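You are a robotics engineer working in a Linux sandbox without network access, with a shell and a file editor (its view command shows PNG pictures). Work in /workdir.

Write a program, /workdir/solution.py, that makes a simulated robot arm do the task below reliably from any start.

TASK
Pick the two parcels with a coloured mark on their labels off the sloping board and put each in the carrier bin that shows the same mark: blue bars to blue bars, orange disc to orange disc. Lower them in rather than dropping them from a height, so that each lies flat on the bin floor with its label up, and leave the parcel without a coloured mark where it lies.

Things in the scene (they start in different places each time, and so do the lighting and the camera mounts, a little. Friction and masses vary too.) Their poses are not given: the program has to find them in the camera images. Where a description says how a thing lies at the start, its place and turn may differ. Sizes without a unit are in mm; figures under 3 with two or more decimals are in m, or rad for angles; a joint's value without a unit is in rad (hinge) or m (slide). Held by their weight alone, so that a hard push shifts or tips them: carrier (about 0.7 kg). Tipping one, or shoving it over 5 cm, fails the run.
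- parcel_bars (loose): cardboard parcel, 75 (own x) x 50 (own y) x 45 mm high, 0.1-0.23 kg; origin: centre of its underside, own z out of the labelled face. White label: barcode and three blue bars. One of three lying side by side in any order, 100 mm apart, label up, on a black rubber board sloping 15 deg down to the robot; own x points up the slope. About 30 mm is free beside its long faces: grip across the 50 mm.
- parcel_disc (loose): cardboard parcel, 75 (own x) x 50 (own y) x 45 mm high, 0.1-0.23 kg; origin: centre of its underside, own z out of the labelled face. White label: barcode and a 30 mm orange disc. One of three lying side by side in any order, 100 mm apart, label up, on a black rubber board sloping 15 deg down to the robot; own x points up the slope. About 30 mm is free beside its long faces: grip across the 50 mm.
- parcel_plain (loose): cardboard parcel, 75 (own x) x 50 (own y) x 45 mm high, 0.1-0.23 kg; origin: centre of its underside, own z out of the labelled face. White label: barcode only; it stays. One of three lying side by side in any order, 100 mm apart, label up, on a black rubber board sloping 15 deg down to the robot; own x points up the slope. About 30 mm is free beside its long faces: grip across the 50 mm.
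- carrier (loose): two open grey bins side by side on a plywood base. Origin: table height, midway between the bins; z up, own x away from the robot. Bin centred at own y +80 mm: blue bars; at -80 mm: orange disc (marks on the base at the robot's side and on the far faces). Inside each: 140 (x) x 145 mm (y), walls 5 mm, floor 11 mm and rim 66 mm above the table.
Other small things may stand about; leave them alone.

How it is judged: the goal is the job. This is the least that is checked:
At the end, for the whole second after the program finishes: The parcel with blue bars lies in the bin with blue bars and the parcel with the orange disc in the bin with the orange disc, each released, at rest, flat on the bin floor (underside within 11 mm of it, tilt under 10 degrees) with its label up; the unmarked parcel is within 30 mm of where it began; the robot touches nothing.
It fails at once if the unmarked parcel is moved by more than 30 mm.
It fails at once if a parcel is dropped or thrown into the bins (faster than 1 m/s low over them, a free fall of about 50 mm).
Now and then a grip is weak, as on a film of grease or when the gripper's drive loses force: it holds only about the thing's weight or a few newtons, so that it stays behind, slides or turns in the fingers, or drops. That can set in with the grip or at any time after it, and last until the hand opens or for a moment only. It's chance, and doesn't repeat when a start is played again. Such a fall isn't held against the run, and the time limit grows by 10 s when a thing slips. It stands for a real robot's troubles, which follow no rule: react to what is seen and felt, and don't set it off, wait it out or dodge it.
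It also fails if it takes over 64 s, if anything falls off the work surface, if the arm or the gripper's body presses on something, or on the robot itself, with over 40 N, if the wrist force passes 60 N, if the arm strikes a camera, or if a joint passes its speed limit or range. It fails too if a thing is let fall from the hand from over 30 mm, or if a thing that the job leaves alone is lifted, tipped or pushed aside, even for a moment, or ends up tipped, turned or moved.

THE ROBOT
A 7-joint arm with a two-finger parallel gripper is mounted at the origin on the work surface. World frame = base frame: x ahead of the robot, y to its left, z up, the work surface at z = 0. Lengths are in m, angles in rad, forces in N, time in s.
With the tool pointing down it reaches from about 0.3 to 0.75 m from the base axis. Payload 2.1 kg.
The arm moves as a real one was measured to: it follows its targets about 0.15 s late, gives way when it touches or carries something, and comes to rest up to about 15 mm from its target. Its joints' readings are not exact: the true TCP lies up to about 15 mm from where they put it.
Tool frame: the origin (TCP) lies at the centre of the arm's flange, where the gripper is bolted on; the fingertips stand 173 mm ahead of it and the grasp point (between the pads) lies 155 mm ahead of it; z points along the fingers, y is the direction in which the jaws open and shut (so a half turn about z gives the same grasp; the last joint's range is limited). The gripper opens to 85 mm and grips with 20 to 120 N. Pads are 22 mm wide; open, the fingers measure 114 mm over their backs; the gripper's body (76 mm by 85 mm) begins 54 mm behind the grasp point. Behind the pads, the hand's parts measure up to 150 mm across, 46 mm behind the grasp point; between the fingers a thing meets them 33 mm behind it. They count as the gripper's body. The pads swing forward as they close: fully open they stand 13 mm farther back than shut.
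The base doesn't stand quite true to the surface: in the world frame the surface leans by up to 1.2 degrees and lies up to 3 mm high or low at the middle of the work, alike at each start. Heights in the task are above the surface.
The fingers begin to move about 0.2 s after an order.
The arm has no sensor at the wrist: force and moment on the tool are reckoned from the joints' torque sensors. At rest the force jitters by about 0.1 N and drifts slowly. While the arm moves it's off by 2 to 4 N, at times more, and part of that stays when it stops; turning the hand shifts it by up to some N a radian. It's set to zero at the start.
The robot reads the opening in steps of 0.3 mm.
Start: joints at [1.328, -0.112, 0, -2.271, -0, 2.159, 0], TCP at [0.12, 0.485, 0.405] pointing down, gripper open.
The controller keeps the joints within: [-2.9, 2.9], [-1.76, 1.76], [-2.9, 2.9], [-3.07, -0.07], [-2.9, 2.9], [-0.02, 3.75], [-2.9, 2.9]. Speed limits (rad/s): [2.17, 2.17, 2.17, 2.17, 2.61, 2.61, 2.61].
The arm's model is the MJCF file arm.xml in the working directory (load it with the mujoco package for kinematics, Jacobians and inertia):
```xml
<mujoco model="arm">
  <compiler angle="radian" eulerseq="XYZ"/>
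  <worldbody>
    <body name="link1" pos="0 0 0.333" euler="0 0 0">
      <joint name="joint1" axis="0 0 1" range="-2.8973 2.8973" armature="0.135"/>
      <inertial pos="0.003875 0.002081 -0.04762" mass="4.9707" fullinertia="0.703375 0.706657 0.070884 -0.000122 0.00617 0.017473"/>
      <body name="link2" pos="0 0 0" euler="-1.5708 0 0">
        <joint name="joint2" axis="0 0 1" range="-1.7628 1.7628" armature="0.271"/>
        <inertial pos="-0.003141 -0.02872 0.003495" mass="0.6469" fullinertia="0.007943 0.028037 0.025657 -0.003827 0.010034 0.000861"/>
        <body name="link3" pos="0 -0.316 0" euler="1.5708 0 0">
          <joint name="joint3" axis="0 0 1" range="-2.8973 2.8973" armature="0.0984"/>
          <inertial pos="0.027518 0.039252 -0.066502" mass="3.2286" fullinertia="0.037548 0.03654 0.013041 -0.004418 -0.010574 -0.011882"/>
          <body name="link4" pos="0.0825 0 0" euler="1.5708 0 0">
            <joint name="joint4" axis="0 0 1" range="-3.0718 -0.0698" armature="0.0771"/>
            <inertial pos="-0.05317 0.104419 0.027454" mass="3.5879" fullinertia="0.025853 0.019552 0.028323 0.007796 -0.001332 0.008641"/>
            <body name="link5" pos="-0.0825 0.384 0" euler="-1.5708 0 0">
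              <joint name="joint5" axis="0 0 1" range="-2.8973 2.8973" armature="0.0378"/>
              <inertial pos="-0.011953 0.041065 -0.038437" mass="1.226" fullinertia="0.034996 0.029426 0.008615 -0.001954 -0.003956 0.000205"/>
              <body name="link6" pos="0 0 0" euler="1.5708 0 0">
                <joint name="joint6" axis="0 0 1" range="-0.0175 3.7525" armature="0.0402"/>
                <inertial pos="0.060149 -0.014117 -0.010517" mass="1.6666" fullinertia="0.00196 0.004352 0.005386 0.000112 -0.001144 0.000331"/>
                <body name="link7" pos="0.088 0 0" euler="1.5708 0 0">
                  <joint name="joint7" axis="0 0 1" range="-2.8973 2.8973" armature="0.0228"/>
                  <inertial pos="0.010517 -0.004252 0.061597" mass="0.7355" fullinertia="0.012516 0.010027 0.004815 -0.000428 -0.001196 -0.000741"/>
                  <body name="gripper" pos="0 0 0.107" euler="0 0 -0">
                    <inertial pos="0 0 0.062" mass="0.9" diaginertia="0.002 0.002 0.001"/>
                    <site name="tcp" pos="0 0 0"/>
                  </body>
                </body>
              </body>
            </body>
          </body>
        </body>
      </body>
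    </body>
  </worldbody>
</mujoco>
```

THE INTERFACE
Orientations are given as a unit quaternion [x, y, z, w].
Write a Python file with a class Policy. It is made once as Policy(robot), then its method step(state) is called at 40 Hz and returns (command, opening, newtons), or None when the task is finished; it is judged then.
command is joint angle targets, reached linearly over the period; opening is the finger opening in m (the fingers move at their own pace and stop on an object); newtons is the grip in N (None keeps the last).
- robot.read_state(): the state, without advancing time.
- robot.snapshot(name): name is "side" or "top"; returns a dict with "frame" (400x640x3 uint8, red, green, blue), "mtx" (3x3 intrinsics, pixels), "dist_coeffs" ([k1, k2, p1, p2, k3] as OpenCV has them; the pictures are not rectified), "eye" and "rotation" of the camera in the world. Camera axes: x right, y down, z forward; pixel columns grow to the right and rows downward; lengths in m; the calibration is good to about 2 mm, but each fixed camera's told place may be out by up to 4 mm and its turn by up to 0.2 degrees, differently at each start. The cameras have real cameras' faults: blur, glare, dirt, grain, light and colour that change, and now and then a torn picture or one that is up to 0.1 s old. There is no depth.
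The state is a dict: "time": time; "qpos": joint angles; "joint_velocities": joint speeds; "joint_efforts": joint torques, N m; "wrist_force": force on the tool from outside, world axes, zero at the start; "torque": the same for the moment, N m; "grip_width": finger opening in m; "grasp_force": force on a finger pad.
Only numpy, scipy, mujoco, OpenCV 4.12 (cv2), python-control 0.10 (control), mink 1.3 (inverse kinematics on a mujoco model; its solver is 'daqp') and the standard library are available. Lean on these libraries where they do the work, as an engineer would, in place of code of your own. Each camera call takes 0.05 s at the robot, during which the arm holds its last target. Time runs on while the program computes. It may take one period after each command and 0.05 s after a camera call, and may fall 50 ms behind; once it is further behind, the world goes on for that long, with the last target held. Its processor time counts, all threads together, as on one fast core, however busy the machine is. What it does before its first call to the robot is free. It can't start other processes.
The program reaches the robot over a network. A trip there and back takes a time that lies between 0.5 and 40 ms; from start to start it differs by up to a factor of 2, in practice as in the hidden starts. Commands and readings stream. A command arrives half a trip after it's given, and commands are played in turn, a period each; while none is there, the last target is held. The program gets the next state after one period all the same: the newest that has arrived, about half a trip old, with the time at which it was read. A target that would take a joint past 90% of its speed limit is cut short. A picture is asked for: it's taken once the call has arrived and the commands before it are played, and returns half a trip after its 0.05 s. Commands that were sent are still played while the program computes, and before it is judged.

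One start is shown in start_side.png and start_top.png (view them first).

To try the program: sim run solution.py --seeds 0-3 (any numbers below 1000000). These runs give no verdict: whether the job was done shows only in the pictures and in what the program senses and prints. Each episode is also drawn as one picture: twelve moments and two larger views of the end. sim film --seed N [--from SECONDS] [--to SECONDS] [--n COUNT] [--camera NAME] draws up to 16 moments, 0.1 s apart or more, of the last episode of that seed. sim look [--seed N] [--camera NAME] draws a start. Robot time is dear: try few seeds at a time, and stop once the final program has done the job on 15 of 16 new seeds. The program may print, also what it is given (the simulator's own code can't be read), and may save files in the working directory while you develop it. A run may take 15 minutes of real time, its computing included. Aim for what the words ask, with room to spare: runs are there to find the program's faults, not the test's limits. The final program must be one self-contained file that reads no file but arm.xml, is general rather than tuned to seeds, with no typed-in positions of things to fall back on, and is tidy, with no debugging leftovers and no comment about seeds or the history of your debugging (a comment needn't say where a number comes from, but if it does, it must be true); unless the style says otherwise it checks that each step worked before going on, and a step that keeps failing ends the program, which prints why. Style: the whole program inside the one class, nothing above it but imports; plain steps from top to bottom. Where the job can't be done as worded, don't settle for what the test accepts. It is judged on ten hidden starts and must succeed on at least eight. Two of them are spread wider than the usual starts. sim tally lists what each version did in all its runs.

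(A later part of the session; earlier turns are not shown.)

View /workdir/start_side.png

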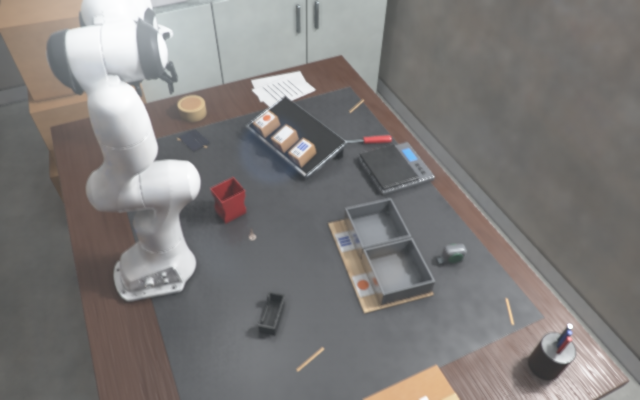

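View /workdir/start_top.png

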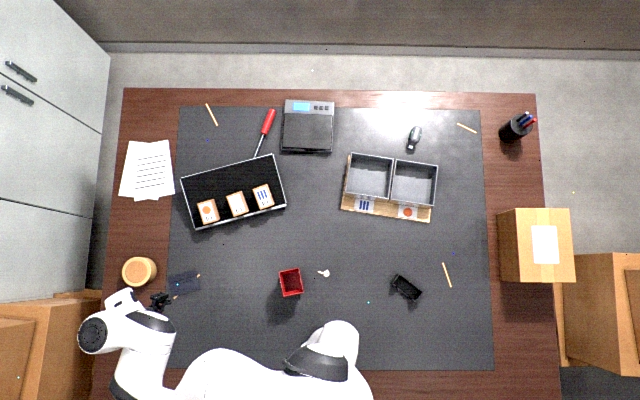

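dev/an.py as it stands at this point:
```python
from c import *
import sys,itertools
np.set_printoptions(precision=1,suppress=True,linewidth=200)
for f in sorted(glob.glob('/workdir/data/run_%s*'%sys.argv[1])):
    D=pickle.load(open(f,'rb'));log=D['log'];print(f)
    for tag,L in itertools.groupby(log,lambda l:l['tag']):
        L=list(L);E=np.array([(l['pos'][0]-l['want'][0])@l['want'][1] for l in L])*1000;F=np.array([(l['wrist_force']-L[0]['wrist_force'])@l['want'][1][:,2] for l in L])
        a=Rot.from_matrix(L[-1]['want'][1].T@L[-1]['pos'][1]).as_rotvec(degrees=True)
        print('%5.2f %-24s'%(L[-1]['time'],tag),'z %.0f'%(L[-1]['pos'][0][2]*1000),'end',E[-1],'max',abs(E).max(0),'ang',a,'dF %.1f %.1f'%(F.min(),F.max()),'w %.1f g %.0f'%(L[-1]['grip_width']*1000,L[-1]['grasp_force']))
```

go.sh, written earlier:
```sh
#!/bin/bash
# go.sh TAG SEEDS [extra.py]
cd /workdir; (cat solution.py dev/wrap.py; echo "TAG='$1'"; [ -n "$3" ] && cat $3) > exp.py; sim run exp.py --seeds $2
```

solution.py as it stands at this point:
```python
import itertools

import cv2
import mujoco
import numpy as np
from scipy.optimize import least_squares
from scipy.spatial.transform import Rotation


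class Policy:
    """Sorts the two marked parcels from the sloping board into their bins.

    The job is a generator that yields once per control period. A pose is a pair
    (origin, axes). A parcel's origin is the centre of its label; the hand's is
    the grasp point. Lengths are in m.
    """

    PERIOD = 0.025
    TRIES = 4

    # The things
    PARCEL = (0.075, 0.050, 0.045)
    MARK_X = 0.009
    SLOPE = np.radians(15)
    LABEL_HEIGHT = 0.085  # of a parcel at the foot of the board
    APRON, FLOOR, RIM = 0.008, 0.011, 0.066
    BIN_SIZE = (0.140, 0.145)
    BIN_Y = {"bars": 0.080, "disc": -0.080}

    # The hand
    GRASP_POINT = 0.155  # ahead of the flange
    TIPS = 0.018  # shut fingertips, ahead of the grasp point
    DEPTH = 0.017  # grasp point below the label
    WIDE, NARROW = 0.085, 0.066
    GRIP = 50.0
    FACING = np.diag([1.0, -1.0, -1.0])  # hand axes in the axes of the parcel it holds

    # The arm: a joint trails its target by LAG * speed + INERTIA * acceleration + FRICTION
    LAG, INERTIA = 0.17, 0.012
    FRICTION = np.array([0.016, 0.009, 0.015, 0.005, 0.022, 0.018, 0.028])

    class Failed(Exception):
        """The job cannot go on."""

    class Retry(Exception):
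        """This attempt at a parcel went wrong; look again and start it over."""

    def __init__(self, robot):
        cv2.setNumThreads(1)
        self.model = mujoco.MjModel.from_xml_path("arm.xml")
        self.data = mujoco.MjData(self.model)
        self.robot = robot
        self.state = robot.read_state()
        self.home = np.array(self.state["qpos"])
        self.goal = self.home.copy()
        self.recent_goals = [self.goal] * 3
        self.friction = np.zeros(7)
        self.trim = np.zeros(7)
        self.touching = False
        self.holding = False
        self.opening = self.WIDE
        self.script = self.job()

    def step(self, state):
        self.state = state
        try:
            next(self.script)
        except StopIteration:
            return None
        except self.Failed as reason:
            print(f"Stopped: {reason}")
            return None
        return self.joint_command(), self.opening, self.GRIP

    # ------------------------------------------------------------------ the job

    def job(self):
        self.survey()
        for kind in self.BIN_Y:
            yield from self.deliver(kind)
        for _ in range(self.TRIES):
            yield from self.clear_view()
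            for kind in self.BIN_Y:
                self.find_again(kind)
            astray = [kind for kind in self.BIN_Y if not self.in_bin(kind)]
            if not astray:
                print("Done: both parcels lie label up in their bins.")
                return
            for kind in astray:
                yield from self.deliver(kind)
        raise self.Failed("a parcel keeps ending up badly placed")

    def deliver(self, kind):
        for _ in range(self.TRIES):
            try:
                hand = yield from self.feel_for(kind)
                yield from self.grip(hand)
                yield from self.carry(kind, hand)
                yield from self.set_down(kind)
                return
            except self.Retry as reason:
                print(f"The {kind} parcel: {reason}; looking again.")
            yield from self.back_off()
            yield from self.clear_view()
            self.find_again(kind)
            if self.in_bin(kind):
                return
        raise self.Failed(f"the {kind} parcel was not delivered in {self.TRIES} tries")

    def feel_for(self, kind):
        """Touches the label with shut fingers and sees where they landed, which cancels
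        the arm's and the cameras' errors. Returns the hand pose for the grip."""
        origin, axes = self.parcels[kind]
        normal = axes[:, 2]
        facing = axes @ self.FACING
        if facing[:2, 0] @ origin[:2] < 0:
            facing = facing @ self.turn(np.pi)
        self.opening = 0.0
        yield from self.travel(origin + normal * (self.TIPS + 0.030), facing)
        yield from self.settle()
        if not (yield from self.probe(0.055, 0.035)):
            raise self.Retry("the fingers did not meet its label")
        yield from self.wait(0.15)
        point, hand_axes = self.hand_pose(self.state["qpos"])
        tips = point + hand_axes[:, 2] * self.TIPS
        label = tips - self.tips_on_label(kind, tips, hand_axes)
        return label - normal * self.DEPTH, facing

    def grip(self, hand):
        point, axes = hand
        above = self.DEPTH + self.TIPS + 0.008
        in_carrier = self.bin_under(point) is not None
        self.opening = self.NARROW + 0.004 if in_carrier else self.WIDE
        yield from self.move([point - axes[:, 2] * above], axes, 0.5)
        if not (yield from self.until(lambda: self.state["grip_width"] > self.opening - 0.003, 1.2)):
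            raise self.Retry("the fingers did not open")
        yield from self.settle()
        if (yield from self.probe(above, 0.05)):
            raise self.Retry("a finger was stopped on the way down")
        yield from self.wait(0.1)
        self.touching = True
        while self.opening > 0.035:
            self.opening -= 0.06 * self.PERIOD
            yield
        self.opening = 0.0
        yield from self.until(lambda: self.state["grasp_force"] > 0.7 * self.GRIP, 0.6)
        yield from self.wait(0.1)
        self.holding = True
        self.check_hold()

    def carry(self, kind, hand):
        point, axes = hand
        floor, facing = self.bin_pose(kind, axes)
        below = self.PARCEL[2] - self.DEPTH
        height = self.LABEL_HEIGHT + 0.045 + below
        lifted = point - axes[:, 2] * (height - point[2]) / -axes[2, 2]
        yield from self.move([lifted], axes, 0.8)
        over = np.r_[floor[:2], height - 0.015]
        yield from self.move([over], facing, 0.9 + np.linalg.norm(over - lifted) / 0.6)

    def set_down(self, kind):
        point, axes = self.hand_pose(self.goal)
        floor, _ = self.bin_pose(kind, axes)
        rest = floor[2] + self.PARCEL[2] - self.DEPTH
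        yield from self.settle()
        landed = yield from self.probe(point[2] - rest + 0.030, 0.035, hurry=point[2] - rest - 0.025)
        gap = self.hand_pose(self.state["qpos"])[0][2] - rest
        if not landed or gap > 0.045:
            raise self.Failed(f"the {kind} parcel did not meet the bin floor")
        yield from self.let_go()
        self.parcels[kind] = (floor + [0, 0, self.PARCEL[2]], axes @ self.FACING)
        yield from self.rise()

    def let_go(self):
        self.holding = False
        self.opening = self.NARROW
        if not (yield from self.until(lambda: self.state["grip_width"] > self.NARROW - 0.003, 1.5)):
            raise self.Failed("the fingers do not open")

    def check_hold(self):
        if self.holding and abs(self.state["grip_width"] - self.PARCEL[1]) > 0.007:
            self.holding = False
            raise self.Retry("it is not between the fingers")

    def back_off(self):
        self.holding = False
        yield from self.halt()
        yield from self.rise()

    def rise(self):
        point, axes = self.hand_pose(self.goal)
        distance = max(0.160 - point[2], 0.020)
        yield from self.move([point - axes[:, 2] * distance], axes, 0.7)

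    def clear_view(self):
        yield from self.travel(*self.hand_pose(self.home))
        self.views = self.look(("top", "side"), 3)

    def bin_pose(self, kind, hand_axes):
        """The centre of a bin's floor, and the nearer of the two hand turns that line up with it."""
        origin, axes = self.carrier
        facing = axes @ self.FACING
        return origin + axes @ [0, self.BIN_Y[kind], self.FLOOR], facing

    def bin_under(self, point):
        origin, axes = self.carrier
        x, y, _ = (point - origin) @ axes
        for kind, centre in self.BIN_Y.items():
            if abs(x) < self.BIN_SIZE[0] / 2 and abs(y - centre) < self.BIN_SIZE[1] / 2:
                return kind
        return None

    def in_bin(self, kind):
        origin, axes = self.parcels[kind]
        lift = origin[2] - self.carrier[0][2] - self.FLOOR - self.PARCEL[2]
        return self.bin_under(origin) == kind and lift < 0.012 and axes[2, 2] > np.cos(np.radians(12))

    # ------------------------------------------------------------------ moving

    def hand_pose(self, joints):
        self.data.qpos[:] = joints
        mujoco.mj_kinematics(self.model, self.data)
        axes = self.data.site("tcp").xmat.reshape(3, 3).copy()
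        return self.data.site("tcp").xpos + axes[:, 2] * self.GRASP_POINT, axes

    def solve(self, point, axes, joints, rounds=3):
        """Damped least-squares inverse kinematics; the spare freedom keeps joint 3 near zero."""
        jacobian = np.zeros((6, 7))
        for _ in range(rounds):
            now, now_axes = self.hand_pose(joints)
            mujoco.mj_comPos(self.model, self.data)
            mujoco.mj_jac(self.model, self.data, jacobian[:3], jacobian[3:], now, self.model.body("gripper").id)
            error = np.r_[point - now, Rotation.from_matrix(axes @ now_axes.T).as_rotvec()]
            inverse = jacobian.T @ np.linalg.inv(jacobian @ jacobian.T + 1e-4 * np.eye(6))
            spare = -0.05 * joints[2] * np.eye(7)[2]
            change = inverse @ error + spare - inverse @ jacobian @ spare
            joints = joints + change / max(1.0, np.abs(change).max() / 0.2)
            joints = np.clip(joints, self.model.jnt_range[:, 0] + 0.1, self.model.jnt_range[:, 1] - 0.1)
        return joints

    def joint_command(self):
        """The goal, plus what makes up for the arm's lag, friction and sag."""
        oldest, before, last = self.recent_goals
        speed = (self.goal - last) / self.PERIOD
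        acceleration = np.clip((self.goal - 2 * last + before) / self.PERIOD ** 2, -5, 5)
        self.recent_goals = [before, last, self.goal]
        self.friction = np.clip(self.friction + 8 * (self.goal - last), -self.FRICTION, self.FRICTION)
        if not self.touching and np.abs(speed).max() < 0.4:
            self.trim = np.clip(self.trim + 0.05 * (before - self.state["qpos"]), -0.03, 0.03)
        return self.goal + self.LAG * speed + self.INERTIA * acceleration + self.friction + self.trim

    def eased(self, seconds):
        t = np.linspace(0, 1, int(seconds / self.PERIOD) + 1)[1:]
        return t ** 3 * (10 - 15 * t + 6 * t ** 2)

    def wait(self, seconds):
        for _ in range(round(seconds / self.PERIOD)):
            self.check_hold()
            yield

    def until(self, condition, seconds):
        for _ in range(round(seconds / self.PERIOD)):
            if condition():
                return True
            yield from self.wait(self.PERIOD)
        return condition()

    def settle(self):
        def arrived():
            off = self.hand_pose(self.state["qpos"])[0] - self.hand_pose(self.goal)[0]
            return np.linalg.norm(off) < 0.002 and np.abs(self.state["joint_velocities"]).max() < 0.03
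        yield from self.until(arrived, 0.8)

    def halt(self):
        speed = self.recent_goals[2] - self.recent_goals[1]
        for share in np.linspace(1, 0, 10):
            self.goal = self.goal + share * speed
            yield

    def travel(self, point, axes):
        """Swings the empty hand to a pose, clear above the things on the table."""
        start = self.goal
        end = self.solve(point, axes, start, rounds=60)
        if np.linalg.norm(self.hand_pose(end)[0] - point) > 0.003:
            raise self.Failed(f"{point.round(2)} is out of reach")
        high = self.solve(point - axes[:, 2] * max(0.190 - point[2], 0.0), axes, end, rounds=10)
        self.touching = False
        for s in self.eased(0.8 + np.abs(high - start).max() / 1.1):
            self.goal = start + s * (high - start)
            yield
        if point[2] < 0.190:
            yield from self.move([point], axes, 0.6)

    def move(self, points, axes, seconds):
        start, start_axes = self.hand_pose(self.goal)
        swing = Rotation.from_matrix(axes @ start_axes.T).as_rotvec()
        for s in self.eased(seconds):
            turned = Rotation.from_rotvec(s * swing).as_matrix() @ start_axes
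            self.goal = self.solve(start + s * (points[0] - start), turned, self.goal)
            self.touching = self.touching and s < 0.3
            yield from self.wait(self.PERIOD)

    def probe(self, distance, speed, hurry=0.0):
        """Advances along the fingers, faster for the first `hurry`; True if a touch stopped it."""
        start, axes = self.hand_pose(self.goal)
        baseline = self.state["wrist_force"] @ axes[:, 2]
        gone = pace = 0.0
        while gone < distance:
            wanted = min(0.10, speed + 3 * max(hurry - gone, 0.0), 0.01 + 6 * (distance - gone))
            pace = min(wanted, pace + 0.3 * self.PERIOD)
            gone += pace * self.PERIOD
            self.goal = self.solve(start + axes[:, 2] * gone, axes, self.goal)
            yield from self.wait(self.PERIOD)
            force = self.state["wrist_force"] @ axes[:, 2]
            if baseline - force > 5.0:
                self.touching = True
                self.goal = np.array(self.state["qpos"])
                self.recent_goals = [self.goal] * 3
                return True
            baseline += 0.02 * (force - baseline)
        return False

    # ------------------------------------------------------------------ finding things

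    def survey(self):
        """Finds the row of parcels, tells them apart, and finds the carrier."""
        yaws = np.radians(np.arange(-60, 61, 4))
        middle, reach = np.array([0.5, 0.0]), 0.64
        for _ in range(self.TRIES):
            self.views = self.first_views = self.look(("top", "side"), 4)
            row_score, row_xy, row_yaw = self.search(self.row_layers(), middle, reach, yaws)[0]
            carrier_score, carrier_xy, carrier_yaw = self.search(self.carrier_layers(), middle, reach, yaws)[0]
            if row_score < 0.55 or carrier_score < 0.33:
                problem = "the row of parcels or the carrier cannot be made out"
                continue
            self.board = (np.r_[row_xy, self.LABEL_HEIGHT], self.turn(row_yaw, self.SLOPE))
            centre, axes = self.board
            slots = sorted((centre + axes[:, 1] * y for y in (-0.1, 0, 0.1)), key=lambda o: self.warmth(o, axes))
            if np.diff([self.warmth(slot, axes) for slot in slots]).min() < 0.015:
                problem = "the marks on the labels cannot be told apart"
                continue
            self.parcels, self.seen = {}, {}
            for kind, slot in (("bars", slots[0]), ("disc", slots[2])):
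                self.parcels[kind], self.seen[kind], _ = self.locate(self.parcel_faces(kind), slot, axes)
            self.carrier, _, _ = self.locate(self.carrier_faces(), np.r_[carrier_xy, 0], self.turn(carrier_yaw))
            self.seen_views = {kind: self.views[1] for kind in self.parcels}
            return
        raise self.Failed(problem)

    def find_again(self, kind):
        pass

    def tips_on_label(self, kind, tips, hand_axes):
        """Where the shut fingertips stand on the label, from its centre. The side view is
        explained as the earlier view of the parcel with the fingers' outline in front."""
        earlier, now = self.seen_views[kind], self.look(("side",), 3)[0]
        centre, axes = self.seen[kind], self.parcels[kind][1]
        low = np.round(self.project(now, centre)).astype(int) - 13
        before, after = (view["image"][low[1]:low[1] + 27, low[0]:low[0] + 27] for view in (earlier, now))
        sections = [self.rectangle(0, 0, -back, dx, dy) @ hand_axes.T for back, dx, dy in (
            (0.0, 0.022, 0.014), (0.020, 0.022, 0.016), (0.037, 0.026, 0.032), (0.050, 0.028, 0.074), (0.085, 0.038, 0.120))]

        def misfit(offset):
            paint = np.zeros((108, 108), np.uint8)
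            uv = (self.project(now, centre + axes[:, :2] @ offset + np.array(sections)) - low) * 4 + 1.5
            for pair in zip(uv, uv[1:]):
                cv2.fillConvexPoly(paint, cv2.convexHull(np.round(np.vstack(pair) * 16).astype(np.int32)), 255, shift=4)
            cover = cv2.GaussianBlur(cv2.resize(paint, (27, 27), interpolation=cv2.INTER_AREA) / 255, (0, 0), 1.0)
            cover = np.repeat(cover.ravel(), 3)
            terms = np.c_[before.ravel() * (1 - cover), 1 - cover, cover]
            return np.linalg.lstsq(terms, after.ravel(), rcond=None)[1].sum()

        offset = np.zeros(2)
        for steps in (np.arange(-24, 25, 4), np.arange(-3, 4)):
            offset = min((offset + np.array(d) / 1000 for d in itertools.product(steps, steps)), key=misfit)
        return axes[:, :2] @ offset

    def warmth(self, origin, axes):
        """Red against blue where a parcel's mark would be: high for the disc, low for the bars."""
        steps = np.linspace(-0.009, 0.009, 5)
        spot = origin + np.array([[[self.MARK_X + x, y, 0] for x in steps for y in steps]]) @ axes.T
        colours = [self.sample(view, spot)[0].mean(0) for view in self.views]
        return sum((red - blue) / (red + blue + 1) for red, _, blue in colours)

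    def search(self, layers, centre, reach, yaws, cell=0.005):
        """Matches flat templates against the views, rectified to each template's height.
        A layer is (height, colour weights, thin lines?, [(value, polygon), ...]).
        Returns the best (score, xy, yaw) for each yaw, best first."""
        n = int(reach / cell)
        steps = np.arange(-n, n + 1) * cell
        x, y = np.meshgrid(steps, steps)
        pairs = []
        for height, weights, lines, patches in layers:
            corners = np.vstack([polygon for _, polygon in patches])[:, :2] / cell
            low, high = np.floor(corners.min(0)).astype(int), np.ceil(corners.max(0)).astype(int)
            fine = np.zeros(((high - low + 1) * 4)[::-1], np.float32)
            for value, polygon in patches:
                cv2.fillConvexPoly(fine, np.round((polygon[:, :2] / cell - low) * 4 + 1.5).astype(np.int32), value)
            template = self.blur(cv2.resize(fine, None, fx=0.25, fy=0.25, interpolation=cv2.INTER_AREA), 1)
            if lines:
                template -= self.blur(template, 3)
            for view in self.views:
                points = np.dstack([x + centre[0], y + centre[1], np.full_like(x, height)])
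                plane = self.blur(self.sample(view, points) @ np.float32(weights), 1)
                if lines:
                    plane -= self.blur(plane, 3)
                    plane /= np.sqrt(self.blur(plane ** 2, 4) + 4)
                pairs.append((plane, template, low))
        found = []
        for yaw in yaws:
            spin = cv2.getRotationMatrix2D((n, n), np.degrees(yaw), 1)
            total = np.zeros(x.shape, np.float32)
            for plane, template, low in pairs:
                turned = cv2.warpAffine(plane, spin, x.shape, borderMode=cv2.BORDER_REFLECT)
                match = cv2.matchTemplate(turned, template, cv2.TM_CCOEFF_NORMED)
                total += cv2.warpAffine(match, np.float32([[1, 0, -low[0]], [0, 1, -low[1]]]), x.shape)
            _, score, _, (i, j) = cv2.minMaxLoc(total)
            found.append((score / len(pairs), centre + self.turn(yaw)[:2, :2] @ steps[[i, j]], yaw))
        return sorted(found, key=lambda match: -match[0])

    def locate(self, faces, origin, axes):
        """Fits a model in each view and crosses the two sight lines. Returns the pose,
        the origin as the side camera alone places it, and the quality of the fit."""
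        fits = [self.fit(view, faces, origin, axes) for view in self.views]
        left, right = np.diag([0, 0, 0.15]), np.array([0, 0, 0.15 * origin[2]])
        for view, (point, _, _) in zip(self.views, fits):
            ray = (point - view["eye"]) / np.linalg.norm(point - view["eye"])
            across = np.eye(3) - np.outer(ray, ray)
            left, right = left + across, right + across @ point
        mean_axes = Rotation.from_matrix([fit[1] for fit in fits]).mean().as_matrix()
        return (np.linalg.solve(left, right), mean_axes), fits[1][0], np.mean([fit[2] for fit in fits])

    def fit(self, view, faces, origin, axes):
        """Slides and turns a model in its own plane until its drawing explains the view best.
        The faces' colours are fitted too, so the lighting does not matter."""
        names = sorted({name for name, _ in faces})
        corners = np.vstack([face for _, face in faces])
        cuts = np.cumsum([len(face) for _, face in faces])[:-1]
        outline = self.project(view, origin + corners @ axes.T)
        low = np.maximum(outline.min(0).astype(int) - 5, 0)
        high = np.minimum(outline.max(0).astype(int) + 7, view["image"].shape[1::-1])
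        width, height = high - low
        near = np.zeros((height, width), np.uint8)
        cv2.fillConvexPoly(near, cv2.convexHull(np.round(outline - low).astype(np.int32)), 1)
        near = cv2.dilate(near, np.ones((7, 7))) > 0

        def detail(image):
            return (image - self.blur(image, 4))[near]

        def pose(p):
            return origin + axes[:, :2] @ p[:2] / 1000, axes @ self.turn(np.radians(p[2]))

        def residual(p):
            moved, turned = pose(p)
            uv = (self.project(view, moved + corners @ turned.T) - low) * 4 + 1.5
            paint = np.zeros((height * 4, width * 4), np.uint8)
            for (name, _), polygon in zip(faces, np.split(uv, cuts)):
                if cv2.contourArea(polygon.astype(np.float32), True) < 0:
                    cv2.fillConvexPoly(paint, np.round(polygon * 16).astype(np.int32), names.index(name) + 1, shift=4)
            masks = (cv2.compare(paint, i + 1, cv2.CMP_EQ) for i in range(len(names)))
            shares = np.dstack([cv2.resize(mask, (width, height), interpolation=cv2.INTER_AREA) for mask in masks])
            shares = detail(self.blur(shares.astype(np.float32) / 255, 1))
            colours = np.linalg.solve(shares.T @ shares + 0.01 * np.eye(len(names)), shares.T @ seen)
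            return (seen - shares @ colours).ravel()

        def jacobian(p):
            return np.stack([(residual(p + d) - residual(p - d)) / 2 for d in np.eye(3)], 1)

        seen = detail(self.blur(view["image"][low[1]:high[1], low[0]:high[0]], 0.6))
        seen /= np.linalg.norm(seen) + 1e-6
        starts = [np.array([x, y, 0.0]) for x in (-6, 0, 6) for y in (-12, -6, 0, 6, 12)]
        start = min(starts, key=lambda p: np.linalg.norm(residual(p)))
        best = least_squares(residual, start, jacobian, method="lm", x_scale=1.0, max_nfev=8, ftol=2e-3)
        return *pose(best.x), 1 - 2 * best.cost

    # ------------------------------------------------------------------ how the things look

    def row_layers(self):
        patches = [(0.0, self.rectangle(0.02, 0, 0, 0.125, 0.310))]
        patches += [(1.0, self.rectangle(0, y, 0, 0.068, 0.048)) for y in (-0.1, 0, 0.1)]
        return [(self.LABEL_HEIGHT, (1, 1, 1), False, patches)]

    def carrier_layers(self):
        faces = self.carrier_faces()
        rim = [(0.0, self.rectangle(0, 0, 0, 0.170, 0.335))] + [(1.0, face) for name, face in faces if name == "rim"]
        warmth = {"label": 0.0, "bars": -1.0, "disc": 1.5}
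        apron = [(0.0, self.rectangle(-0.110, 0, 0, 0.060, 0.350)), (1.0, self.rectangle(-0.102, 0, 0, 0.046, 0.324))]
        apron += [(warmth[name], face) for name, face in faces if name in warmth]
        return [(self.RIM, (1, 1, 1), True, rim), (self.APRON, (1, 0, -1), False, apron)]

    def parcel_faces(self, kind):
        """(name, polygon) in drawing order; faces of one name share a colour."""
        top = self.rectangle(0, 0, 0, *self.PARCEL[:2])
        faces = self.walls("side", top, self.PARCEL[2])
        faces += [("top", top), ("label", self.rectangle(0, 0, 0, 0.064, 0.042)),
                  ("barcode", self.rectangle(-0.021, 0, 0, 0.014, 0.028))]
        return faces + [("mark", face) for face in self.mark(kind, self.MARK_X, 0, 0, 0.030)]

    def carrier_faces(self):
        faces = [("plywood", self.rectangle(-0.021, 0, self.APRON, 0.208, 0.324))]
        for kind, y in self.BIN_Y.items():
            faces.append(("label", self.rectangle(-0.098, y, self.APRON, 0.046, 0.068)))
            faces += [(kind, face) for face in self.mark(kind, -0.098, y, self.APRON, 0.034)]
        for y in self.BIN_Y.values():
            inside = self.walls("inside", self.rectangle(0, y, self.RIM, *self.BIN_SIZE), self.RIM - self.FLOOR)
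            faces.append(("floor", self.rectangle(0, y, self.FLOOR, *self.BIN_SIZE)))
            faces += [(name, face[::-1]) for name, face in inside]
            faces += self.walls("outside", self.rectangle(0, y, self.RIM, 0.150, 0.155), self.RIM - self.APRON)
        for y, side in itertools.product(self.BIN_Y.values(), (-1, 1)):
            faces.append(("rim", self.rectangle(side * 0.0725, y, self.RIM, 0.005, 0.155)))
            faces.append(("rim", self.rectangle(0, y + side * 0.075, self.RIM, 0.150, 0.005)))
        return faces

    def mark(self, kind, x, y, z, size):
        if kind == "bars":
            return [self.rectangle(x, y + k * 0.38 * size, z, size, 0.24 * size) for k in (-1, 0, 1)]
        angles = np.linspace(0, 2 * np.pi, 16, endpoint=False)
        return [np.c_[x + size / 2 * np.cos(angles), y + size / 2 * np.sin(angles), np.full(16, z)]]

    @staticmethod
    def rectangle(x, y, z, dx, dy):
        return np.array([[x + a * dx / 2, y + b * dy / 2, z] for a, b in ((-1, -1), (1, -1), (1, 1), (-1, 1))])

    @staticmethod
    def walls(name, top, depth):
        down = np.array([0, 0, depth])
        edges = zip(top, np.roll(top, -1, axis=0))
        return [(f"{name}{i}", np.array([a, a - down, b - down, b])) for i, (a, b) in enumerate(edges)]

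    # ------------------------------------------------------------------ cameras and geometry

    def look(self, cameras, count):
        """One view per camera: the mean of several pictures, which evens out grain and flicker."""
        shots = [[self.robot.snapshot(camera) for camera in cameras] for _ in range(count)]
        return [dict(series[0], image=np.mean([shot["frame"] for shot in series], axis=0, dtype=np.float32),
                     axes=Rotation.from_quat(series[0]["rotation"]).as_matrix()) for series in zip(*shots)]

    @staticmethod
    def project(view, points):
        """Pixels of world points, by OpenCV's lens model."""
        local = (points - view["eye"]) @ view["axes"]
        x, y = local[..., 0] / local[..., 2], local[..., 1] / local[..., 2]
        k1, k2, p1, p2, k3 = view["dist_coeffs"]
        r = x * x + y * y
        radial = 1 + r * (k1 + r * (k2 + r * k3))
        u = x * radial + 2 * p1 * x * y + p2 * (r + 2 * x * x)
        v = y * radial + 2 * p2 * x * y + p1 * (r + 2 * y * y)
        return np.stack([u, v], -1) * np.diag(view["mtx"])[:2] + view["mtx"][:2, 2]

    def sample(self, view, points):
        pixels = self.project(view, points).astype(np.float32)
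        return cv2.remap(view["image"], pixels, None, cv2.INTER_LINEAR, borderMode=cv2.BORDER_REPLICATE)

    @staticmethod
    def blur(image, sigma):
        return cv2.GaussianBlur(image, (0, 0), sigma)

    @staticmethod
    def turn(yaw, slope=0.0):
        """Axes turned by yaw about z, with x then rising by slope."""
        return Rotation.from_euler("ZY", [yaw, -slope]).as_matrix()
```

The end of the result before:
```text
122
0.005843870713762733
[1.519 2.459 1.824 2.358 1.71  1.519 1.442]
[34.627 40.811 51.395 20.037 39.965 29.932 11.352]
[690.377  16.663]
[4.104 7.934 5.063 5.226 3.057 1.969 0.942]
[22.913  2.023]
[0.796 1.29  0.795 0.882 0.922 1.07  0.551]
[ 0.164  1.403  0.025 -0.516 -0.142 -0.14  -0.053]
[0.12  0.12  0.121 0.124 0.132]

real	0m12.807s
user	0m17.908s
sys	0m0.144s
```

```bash
cd /workdir; python - <<'E'
import re
s=open('solution.py').read()
a=s.index("    # The arm: a joint trails");b=s.index("    class Failed")
s=s[:a]+'''    # The arm, as fitted to logged motions: a delay, then springs and dampers on the joints
    # and on the flange (three for shifts, three for turns), against dry friction in the joints.
    DELAY = 5  # periods
    STIFFNESS = np.diag([36.0, 38, 50, 22, 38, 28, 11]), np.diag([700.0] * 3 + [16.0] * 3)
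    DAMPING = np.diag([4.0, 7.5, 5, 5, 3, 2, 1]), np.diag([25.0] * 3 + [2.0] * 3)
    FRICTION = np.array([0.75, 1.15, 0.75, 0.8, 0.85, 0.95, 0.5])

'''+s[b:]
s=s.replace("self.recent_goals = [self.goal] * 3","self.recent_goals = [self.goal] * self.DELAY")
a=s.index("    def joint_command");b=s.index("    def eased")
s=s[:a]+'''    def joint_command(self):
        """The goal, offset so that the arm's springs supply the torque the motion needs."""
        due, before, last = self.recent_goals[0], *self.recent_goals[-2:]
        self.recent_goals = self.recent_goals[1:] + [self.goal]
        speed = (self.goal - last) / self.PERIOD
        acceleration = np.clip((self.goal - 2 * last + before) / self.PERIOD ** 2, -5, 5)
        jacobian = self.jacobian(self.goal, 0.0)
        stiffness, damping = (joint + jacobian.T @ flange @ jacobian for joint, flange in (self.STIFFNESS, self.DAMPING))
        inertial = np.zeros(7)
        mujoco.mj_mulM(self.model, self.data, inertial, acceleration)
        self.sliding = np.clip(self.sliding + (self.goal - last) / 0.001, -1, 1)
        if not self.touching and np.abs(speed).max() < 0.5:
            self.trim = np.clip(self.trim + 0.05 * stiffness @ (due - self.state["qpos"]), -4, 4)
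        torque = inertial + damping @ speed + self.FRICTION * self.sliding + self.trim
        return self.goal + np.linalg.solve(stiffness, torque)

'''+s[b:]
s=s.replace("self.friction = np.zeros(7)","self.sliding = np.zeros(7)")
a=s.index("    def solve(");b=s.index("            error = np.r_")
s=s[:a]+'''    def jacobian(self, joints, ahead):
        """Of the point that lies `ahead` of the flange."""
        self.data.qpos[:] = joints
        mujoco.mj_fwdPosition(self.model, self.data)
        flange = self.data.site("tcp")
        jacobian = np.zeros((6, 7))
        point = flange.xpos + flange.xmat[2::3] * ahead
        mujoco.mj_jac(self.model, self.data, jacobian[:3], jacobian[3:], point, self.model.body("gripper").id)
        return jacobian

    def solve(self, point, axes, joints, rounds=2):
        """Damped least-squares inverse kinematics; the spare freedom keeps joint 3 near zero."""
        for _ in range(rounds):
            now, now_axes = self.hand_pose(joints)
            jacobian = self.jacobian(joints, self.GRASP_POINT)
'''+s[b:]
s=s.replace("spare = -0.05 * joints[2]","spare = -0.02 * joints[2]")
s=s.replace("speed = self.recent_goals[2] - self.recent_goals[1]","speed = self.recent_goals[-1] - self.recent_goals[-2]")
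s=s.replace("self.probe(0.055, 0.035)","self.probe(0.055, 0.025, hurry=0.010)").replace("rest + 0.030, 0.035,","rest + 0.030, 0.03,")
open('solution.py','w').write(s)
E
cat > dev/fake.py <<'E'
import sys,os;sys.path.insert(0,'/workdir');os.chdir('/workdir')
import numpy as np,mujoco,itertools
from solution import Policy
np.set_printoptions(precision=1,suppress=True,linewidth=200)
class R:
    def __init__(s,seed):
        r=np.random.default_rng(seed);s.p=np.load('dev/plant.npy')*(1+.08*r.standard_normal(37));s.m=mujoco.MjModel.from_xml_path('arm.xml');s.d=mujoco.MjData(s.m)
        s.q=np.array([1.328,-.112,0,-2.271,0,2.159,0]);s.v=np.zeros(7);s.U=[s.q.copy()]*10;s.t=0;s.w=.085
    def read_state(s): return dict(time=s.t,qpos=s.q.copy(),joint_velocities=s.v.copy(),wrist_force=np.zeros(3),grip_width=s.w,grasp_force=0)
    def go(s,u,w):
        p=s.p;s.U.append(u);s.d.qpos[:]=s.q;s.d.qvel[:]=0;mujoco.mj_forward(s.m,s.d);g=s.d.qfrc_bias.copy();M=np.zeros((7,7));s.w+=np.clip(w-s.w,-.0035,.0035)
        for j in range(7): mujoco.mj_mulM(s.m,s.d,M[j],np.eye(7)[j])
        J=np.zeros((6,7));mujoco.mj_jacSite(s.m,s.d,J[:3],J[3:],0);Jt=J[:3].T@J[:3];Jr=J[3:].T@J[3:];h=.025/5
        K=np.diag(p[:7])+p[7]*Jt+p[8]*Jr;D=np.diag(p[9:16])+p[16]*Jt+p[17]*Jr
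        for k in range(5):
            x=len(s.U)-1+(k+1)/5-p[32]/.025;i=int(x);uu=s.U[i]*(1-x+i)+s.U[i+1]*(x-i)
            rhs=M@s.v+h*(K@(uu-s.q)+p[25:32]);A=M+h*D+h*h*K;v=s.v
            for _ in range(5): v=np.linalg.solve(A+h*np.diag(p[18:25]/np.sqrt(v*v+.001**2)),rhs)
            s.v=v;s.q=s.q+h*v
        s.t+=.025
class P(Policy):
    def job(s):
        A=s.turn(-.2,s.SLOPE)@s.FACING;o=np.array([.47,.27,.085]);n=-A[:,2]
        s.tag='travel';yield from s.travel(o+n*.048,A)
        s.tag='settle';yield from s.settle()
        s.tag='probe';yield from s.probe(.025,.025)
        s.tag='w';yield from s.wait(.3)
        s.tag='up';yield from s.move([o+n*.028+A[:,1]*.01],A,.5)
        s.tag='settle';yield from s.wait(.3);yield from s.settle()
        s.tag='in';yield from s.probe(.043,.05)
        s.tag='w';yield from s.wait(.8)
        s.tag='lift';yield from s.move([o+n*.07],A,.8)
        s.tag='carry';yield from s.move([np.array([.6,-.2,.145])],s.turn(.1)@s.FACING,1.8)
        s.tag='settle';yield from s.settle()
        s.tag='down';yield from s.probe(.1,.03,.075)
        s.tag='w';yield from s.wait(.5)
        s.tag='rise';yield from s.rise()
        s.tag='home';yield from s.travel(*s.hand_pose(s.home))
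for seed in range(2):
    r=R(seed);p=P(r);L=[];G=[p.goal]*5
    while (o:=p.step(r.read_state())) is not None:
        w=p.hand_pose(G[-5]);G.append(p.goal);L.append((p.tag,r.t,(p.hand_pose(r.q)[0]-w[0])@w[1]*1000,abs(r.v).max()));r.go(o[0],o[1])
    for t,l in itertools.groupby(L,lambda l:l[0]):
        l=list(l);print('%5.2f %-7s'%(l[-1][1],t),l[-1][2],abs(np.array([x[2] for x in l])).max(0),'%.2f'%max(x[3] for x in l))
E
python dev/fake.py
```

```text
 2.32 travel  [-1.1  0.6  3.5] [2.7 4.7 3.8] 1.15
 3.12 settle  [ 1.8 -2.  -0.1] [1.8 2.7 3.1] 0.14
 4.20 probe   [-1.9  1.8 -0.1] [1.9 2.2 1.3] 0.09
 4.50 w       [-1.1  0.9 -0.7] [2.  1.8 0.7] 0.06
 5.00 up      [ 0.9 -0.3  0.6] [1.  0.8 0.7] 0.10
 5.30 settle  [ 0.3 -0.9  0.3] [0.9 1.  0.6] 0.05
 6.35 in      [-0.   0.2  0.2] [1.4 1.4 0.5] 0.15
 7.15 w       [ 0.5 -0.2  0.1] [0.6 0.3 0.4] 0.05
 7.95 lift    [-0.6  0.6 -1.1] [0.6 1.7 3.9] 0.57
 9.75 carry   [ 0.6 -0.1  0.9] [3.  7.9 2.4] 1.89
 9.88 settle  [ 0.1 -1.4  1.2] [0.4 1.4 1.2] 0.12
11.83 down    [-0.5 -0.2 -0.1] [1.  1.4 1.3] 0.23
12.33 w       [ 0.4  0.2 -0.1] [0.5 0.2 0.5] 0.04
13.00 rise    [-0.4 -0.4 -4.9] [1.  0.5 7.1] 0.69
14.83 home    [1.8 1.7 1.5] [ 4.7 13.2  3.6] 1.17
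 2.32 travel  [-0.9  0.7  3. ] [3.  4.6 3.6] 1.15
 3.12 settle  [ 1.6 -1.6 -0.4] [1.6 2.2 2.5] 0.14
 4.20 probe   [-1.7  1.5 -0.1] [1.7 1.7 0.8] 0.08
 4.50 w       [-0.6  0.4 -0.7] [1.7 1.5 0.7] 0.06
 5.00 up      [ 1.   0.1 -0.1] [1.  0.6 0.7] 0.12
 5.30 settle  [ 0.  -0.3 -0.1] [0.9 0.3 0.1] 0.05
 6.35 in      [0.  0.  0.1] [1.5 1.2 0.8] 0.17
 7.15 w       [ 0.5 -0.2  0.1] [0.5 0.2 0.4] 0.05
 7.95 lift    [-0.9  0.6 -1.1] [0.9 1.4 4. ] 0.57
 9.75 carry   [0.6 0.  0.9] [2.4 6.7 2.1] 1.89
 9.98 settle  [ 0.5 -0.8  0.9] [0.6 1.  0.9] 0.13
11.93 down    [-0.4 -0.2 -0.1] [0.6 0.7 1.1] 0.23
12.43 w       [ 0.6  0.3 -0. ] [0.6 0.3 0.5] 0.05
13.10 rise    [-0.6 -0.4 -4.2] [1.4 0.6 6.4] 0.67
14.93 home    [1.3 1.6 1.4] [ 4.2 12.   3.1] 1.17
```

```bash
cd /workdir; python - <<'E'
s=open('solution.py').read()
s=s.replace("np.linalg.norm(off) < 0.002 and np.abs(self.state[\"joint_velocities\"]).max() < 0.03","np.linalg.norm(off) < 0.003 and np.abs(self.state[\"joint_velocities\"]).max() < 0.08")
s=s.replace("def move(self, points, axes, seconds):","def move(self, point, axes, seconds):").replace("points[0] - start","point - start")
s=s.replace("self.move([point - axes[:, 2] * above]","self.move(point - axes[:, 2] * above").replace("self.move([lifted]","self.move(lifted").replace("self.move([over]","self.move(over").replace("self.move([point - axes[:, 2] * distance]","self.move(point - axes[:, 2] * distance").replace("self.move([point]","self.move(point")
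s=s.replace("""        for s in self.eased(seconds):
            turned""","""        end = self.solve(point, axes, self.goal, rounds=20)
        for s in self.eased(max(seconds, np.abs(end - self.goal).max() / 0.8)):
            turned""")
open('solution.py','w').write(s)
E
cat > dev/drop.py <<'E'
_frac=np.random.default_rng().uniform(.15,1.0)
def hook(s,out):
    l=s._log[-1]
    if len(s._tips)==2 and l['tag'].startswith('carry'):
        s._n=getattr(s,'_n',0)+1
        if s._n>32+_frac*70:
            if not hasattr(s,'_d'): s._d=1;print('DROP',l['time'],l['pos'][0])
            if s.holding: return out[0],.06,out[2]
    return out
def _fa(s,k): raise s.Failed('data only')
Policy.find_again=_fa
E
dev/go.sh b 5-10 dev/drop.py; cd dev; python an.py b | head -64
```

```text
seed 5: ran (26.54 s, 0.89 s of it while the program computed)
  peaks (forces smoothed over 0.04 s; joint_speed as a share of its limit): {'wrist_N': 10.19, 'joint_speed': 0.72}
  printed:
    t 5.9 bars fk [ 0.8 -2.6  0.6] seen [-8. -7.  0.]
    t 18.8 disc fk [-1.5 -2.7 -0.6] seen [-14.  -4.  -0.]
    DROP 24.0 [0.49336363 0.13854634 0.1422186 ]
    The disc parcel: it is not between the fingers; looking again.
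    Stopped: [0.12 0.49 0.25] is out of reach
    /workdir/data/run_b_1799219967536922021.pkl
seed 6: ran (28.97 s, 0.77 s of it while the program computed)
  peaks (forces smoothed over 0.04 s; joint_speed as a share of its limit): {'wrist_N': 16.94, 'joint_speed': 0.67}
  printed:
    t 5.4 bars fk [ 0.1  0.5 -1.4] seen [-3. -5. -0.]
    t 19.1 disc fk [ 0.   0.5 -1.4] seen [ 1. -8. -0.]
    DROP 24.2417 [0.46980415 0.05236822 0.15306123]
    The disc parcel: it is not between the fingers; looking again.
    Stopped: data only
    /workdir/data/run_b_1799219971848582264.pkl
seed 7: ran (27.96 s, 0.88 s of it while the program computed)
  peaks (forces smoothed over 0.04 s; joint_speed as a share of its limit): {'wrist_N': 17.98, 'joint_speed': 0.73}
  printed:
    t 5.3 bars fk [-0.  -0.1  0.4] seen [-14.  -1.   0.]
    t 18.9 disc fk [ 0.1 -0.4  0.6] seen [-16.   6.   0.]
    DROP 23.4333 [ 0.4629198  -0.15308778  0.15525652]
    The disc parcel: it is not between the fingers; looking again.
    Stopped: data only
    /workdir/data/run_b_1799219971089356139.pkl
seed 8: ran (26.02 s, 1.07 s of it while the program computed)
  peaks (forces smoothed over 0.04 s; joint_speed as a share of its limit): {'wrist_N': 14.74, 'joint_speed': 0.53}
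  printed:
    t 4.7 bars fk [-0.2 -0.1  8.2] seen [-5. -5. -0.]
    t 16.5 disc fk [-0.3 -0.   7.9] seen [-4. -4.  0.]
    DROP 21.2667 [0.43985759 0.15529344 0.1542984 ]
    The disc parcel: it is not between the fingers; looking again.
    Stopped: data only
    /workdir/data/run_b_1799219970889360771.pkl
seed 9: ran (28.12 s, 1.05 s of it while the program computed)
  peaks (forces smoothed over 0.04 s; joint_speed as a share of its limit): {'wrist_N': 16.76, 'joint_speed': 0.69}
  printed:
    t 5.8 bars fk [-0.1 -0.6  1.4] seen [-11.   2.  -0.]
    t 19.1 disc fk [-1.1  0.3  1.2] seen [-14.   2.  -0.]
    DROP 23.6333 [ 0.46852507 -0.08741549  0.15344208]
    The disc parcel: it is not between the fingers; looking again.
    Stopped: data only
    /workdir/data/run_b_1799219987713284718.pkl
seed 10: ran (28.59 s, 1.1 s of it while the program computed)
  peaks (forces smoothed over 0.04 s; joint_speed as a share of its limit): {'wrist_N': 10.46, 'joint_speed': 0.64}
  printed:
    t 5.3 bars fk [ 0.2  0.3 -0.4] seen [-1. -7.  0.]
    t 18.4 disc fk [ 0.1  0.3 -2.2] seen [ -0. -10.   0.]
    DROP 23.7333 [ 0.50989313 -0.16812733  0.14869948]
    The disc parcel: it is not between the fingers; looking again.
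    Stopped: data only
    /workdir/data/run_b_1799219990880491539.pkl
seed 5 drawn, picture: /workdir/pics/film_27_5.png
seed 6 drawn, picture: /workdir/pics/film_27_6.png
seed 7 drawn, picture: /workdir/pics/film_27_7.png
seed 8 drawn, picture: /workdir/pics/film_27_8.png
seed 9 drawn, picture: /workdir/pics/film_27_9.png
seed 10 drawn, picture: /workdir/pics/film_27_10.png
6 run
/workdir/data/run_b_1799219967536922021.pkl
 3.74 feel_for/travel          z 189 end [ 2.1 -1.2 -0.1] max [ 55.5 110.4  27.6] ang [ 0.3  0.4 -0.1] dF -1.9 2.2 w 0.0 g 0
 4.32 feel_for/travel/move     z 140 end [-1.6  2.1 -4.4] max [ 1.9  2.1 23.4] ang [-0.5 -0.3 -0.2] dF -2.8 1.1 w 0.0 g 0
 4.62 feel_for/settle/until    z 133 end [ 0.9 -0.6  3. ] max [1.6 2.1 3.1] ang [0.6 0.6 0.2] dF -2.2 0.0 w 0.0 g 0
 5.77 feel_for/probe           z 108 end [ 1.6 -1.3  1.3] max [1.6 1.8 6.8] ang [0.6 0.1 0.1] dF -1.4 0.8 w 0.0 g 0
 5.92 feel_for                 z 108 end [-0.   0.6 -0.5] max [0.1 0.7 0.5] ang [0.1 0.3 0.2] dF 0.0 23.9 w -0.0 g 2
 6.61 grip/move                z 121 end [-0.3  1.5 -0.2] max [2.7 3.5 5.5] ang [ 0.   0.1 -0. ] dF -0.2 5.1 w 37.1 g 0
 6.91 grip/until               z 122 end [-0.6  0.8 -1.4] max [0.6 1.2 1.4] ang [-0.2 -0.3 -0.1] dF -0.0 0.4 w 80.0 g 0
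 7.96 grip/probe               z 85 end [-0.8  1.1 -2.5] max [1.3 2.4 6.6] ang [-0.3 -0.4 -0.1] dF -2.9 1.3 w 85.0 g 0
 9.01 grip                     z 83 end [-0.2  1.1 -1. ] max [0.9 1.1 2. ] ang [-0.3 -0.2 -0.2] dF -10.9 0.1 w 49.1 g 52
11.81 carry/move               z 148 end [ 2.   1.5 -0.4] max [13.3 77.5 23.1] ang [-0.3  0.4  0.1] dF -0.5 6.5 w 49.1 g 52
13.71 set_down/probe           z 49 end [ 1.1  0.  -3.2] max [ 1.6  1.1 13.3] ang [ 0.2 -0.3  0.1] dF -3.5 2.6 w 49.1 g 52
14.03 set_down/let_go/until    z 49 end [ 0.5 -0.2 -0. ] max [0.5 0.2 0. ] ang [ 0.1  0.  -0. ] dF 0.0 5.6 w 59.6 g 0
14.71 set_down/rise/move       z 159 end [-0.7 -3.   5.4] max [ 3.5  3.1 35.6] ang [ 0.2 -0.5 -0.1] dF -2.0 4.1 w 66.0 g 0
16.76 feel_for/travel          z 189 end [-0.1 -1.6 -1. ] max [20.6 55.7  6.4] ang [0.1 0.2 0.1] dF -0.2 2.7 w 0.0 g 0
17.33 feel_for/travel/move     z 137 end [ 1.2  1.2 -2.6] max [ 1.2  2.  22.1] ang [0.1 0.1 0.1] dF -3.0 2.2 w 0.0 g 0
17.36 feel_for/settle/until    z 135 end [ 1.5  1.3 -1. ] max [1.5 1.3 1. ] ang [0.2 0.1 0.1] dF 0.0 0.0 w 0.0 g 0
18.63 feel_for/probe           z 104 end [ 0.1 -0.1 -3.1] max [2.9 0.6 5. ] ang [0. 0. 0.] dF -3.7 0.0 w 0.0 g 1
18.78 feel_for                 z 104 end [-0.   0.1 -0.1] max [0.  0.1 0.1] ang [-0.1 -0.  -0. ] dF 0.0 1.4 w -0.0 g 3
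19.48 grip/move                z 114 end [-1.2  0.8  1.5] max [5.9 1.6 4. ] ang [-0.1 -0.  -0. ] dF 0.0 7.0 w 37.1 g 0
19.77 grip/until               z 115 end [-0.3  0.5  0.4] max [0.7 0.6 1.1] ang [-0.1 -0.1 -0. ] dF -0.1 0.4 w 80.0 g 0
20.82 grip/probe               z 76 end [-0.4  0.6 -2.1] max [0.7 0.8 7. ] ang [-0.2 -0.1 -0. ] dF -1.1 0.4 w 85.0 g 0
21.88 grip                     z 75 end [ 0.8 -0.3 -0.7] max [0.8 0.6 1.6] ang [-0.2  0.  -0.1] dF -10.1 0.4 w 49.3 g 52
24.10 carry/move               z 142 end [-0.  -0.6  1.9] max [ 8.2 51.9 26.3] ang [ 1.  -0.4 -0. ] dF -0.2 8.5 w 49.3 g 52
24.27 set_down/probe           z 144 end [-1.2 -2.9 -4. ] max [2.1 3.8 4. ] ang [ 1.2 -0.5 -0. ] dF -3.4 0.7 w 56.4 g 0
24.52 back_off/halt            z 134 end [-2.4 -2.9 -2.3] max [2.4 3.  8.3] ang [ 0.9 -0.3 -0.2] dF -2.0 2.4 w 34.2 g 0
25.20 back_off/rise/move       z 160 end [-0.6 -2.4  1.7] max [ 3.7  4.1 10.5] ang [ 0.7 -0.5  0. ] dF -1.2 1.8 w 0.0 g 0
/workdir/data/run_b_1799219970889360771.pkl
 2.94 feel_for/travel          z 186 end [-1.2 -3.4  1.4] max [ 9.1 65.1 10. ] ang [-0.  -0.3 -0.5] dF -0.7 1.8 w 0.0 g 0
 3.52 feel_for/travel/move     z 125 end [ 0.8 -0.6 -2.9] max [ 1.2  2.3 27.4] ang [ 0.   0.1 -0.1] dF -4.2 0.1 w 0.0 g 0
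 3.62 feel_for/settle/until    z 120 end [ 0.8 -0.6  1.9] max [0.9 0.7 1.9] ang [ 0.   0.  -0.1] dF -0.8 0.0 w 0.0 g 0
 4.54 feel_for/probe           z 101 end [-0.5  0.2 -3.5] max [1.3 0.6 4.8] ang [-0. -0. -0.] dF -0.4 0.7 w 0.0 g 0
 4.69 feel_for                 z 101 end [ 0.1 -0.1 -0.2] max [0.1 0.1 0.2] ang [-0.  0.  0.] dF 0.0 12.5 w 0.0 g 6
 5.40 grip/move                z 109 end [-0.1  0.2  0.7] max [2.6 2.6 4. ] ang [ 0.   0.1 -0.1] dF -0.2 11.2 w 37.1 g 0
 5.70 grip/until               z 110 end [ 0.3 -0.  -0.2] max [0.3 0.2 0.3] ang [ 0.   0.1 -0. ] dF -0.2 0.7 w 80.0 g 0
 6.75 grip/probe               z 70 end [ 0.2  0.3 -1.8] max [0.4 0.3 7. ] ang [-0. -0.  0.] dF -1.8 0.1 w 85.0 g 0
 7.80 grip                     z 69 end [ 0.8 -0.1 -0.5] max [0.8 0.2 1.3] ang [ 0.   0.1 -0. ] dF -17.5 1.2 w 49.3 g 52
10.28 carry/move               z 142 end [ 0.8 -1.2  1.2] max [ 7.  63.1 28.6] ang [ 0.   0.2 -0.1] dF -0.0 6.1 w 49.3 g 52
10.40 set_down/settle/until    z 142 end [0.4 0.5 1.4] max [0.7 0.5 1.4] ang [ 0.   0.1 -0.1] dF -0.3 0.3 w 49.3 g 52
12.10 set_down/probe           z 47 end [-0.2  0.  -3.8] max [ 0.8  0.7 12.8] ang [-0.  0.  0.] dF -2.0 0.8 w 49.3 g 52
12.43 set_down/let_go/until    z 47 end [ 0.9  0.2 -0.4] max [0.9 0.2 0.4] ang [-0.   0.1  0. ] dF 0.0 21.2 w 59.9 g 0
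13.10 set_down/rise/move       z 158 end [-0.7 -0.3  1.8] max [ 1.8  0.6 37.7] ang [-0.   0.2  0. ] dF -1.2 4.1 w 66.0 g 0
14.68 feel_for/travel          z 187 end [0.9 3.  0.5] max [23.7 82.3  9.6] ang [-0.2 -0.1  0.2] dF -0.1 3.1 w 0.0 g 0
15.25 feel_for/travel/move     z 124 end [ 1.5 -0.6 -2.9] max [ 1.5  2.2 28.2] ang [0.1 0.1 0. ] dF -2.7 0.6 w 0.0 g 0
15.38 feel_for/settle/until    z 119 end [ 1.2 -1.1  1.8] max [1.5 1.1 2. ] ang [ 0.1  0.1 -0. ] dF -1.8 0.0 w 0.0 g 0
16.30 feel_for/probe           z 100 end [-0.6  0.3 -3.5] max [1.3 1.7 4.7] ang [-0. -0. -0.] dF -0.2 1.4 w 0.0 g 0
16.45 feel_for                 z 99 end [ 0.1 -0.3 -0. ] max [0.2 0.3 0.1] ang [-0.1  0.1  0. ] dF -3.6 1.9 w 0.0 g 5
17.17 grip/move                z 107 end [-0.2  0.1  1. ] max [1.8 1.9 4.3] ang [0.1 0.  0.1] dF -0.4 10.3 w 37.1 g 0
17.47 grip/until               z 108 end [ 0.1 -0.3 -0.2] max [0.1 0.4 0.5] ang [0.  0.  0.1] dF 0.0 0.9 w 80.0 g 0
18.52 grip/probe               z 68 end [ 0.1 -0.1 -1.8] max [0.4 0.5 7.2] ang [-0. -0. -0.] dF -1.2 0.3 w 85.0 g 0
19.57 grip                     z 68 end [ 0.9 -2.4 -1. ] max [0.9 2.4 1.3] ang [ 0.2  0.2 -0.1] dF -17.9 0.8 w 49.3 g 52
21.54 carry/move               z 151 end [ -3.5 -77.9  -1.7] max [ 4.1 78.2 29.7] ang [ 0.3  1.9 -2.4] dF -0.3 6.8 w 56.4 g 0
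21.79 back_off/halt            z 148 end [  9.  -24.4  -0.2] max [ 9.3 93.3  2.2] ang [-0.2  0.7 -1. ] dF -1.8 0.2 w 59.6 g 0
22.47 back_off/rise/move       z 168 end [-0.2  1.3 -1.4] max [ 8.  14.3  6. ] ang [0.1 0.  0.1] dF -0.5 0.6 w 0.0 g 0
24.27 clear_view/travel        z 247 end [-1.6  3.4  0.9] max [ 32.4 107.2   9.6] ang [-0.1  0.3  0.3] dF -1.4 0.7 w 0.0 g 0
/workdir/data/run_b_1799219971089356139.pkl
 3.19 feel_for/travel          z 187 end [-0.6 -2.1  0.6] max [17.  81.4  6.7] ang [ 0.1 -0.2 -0.4] dF -1.3 1.5 w 0.0 g 0
 3.77 feel_for/travel/move     z 132 end [ 0.4  0.4 -1.4] max [ 0.8  1.6 23.6] ang [-0.2  0.  -0. ] dF -3.4 1.3 w 0.0 g 0
 3.89 feel_for/settle/until    z 129 end [1.4 0.2 2.6] max [1.4 0.3 2.8] ang [-0.2 -0.  -0. ] dF -1.9 0.0 w 0.0 g 0
 5.12 feel_for/probe           z 103 end [-0.3 -0.1 -3.3] max [1.8 1.  4.6] ang [0. 0. 0.] dF -1.8 0.8 w 0.0 g 0
 5.27 feel_for                 z 102 end [ 0.1  0.2 -0.1] max [0.1 0.2 0.1] ang [0.1 0.  0. ] dF 0.0 10.9 w -0.0 g 7
 5.96 grip/move                z 113 end [-0.7 -0.4  0.2] max [7.5 0.6 4.1] ang [0.1 0.2 0. ] dF -0.1 13.0 w 37.1 g 0
 6.26 grip/until               z 115 end [ 0.4 -0.2 -0.7] max [0.5 0.6 0.7] ang [0.1 0.1 0. ] dF -0.2 0.6 w 80.0 g 0
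 7.31 grip/probe               z 74 end [ 0.3 -0.3 -1.7] max [0.5 0.5 7. ] ang [ 0. -0. -0.] dF -2.1 0.0 w 85.0 g 0
Traceback (most recent call last):
  File "/workdir/dev/an.py", line 9, in <module>
    print('%5.2f %-24s'%(L[-1]['time'],tag),'z %.0f'%(L[-1]['pos'][0][2]*1000),'end',E[-1],'max',abs(E).max(0),'ang',a,'dF %.1f %.1f'%(F.min(),F.max()),'w %.1f g %.0f'%(L[-1]['grip_width']*1000,L[-1]['grasp_force']))
    ~~~~~^^^^^^^^^^^^^^^^^^^^^^^^^^^^^^^^^^^^^^^^^^^^^^^^^^^^^^^^^^^^^^^^^^^^^^^^^^^^^^^^^^^^^^^^^^^^^^^^^^^^^^^^^^^^^^^^^^^^^^^^^^^^^^^^^^^^^^^^^^^^^^^^^^^^^^^^^^^^^^^^^^^^^^^^^^^^^^^^^^^^^^^^^^^^^^^^^^^^^^^^^^^^^^^
BrokenPipeError: [Errno 32] Broken pipe
```

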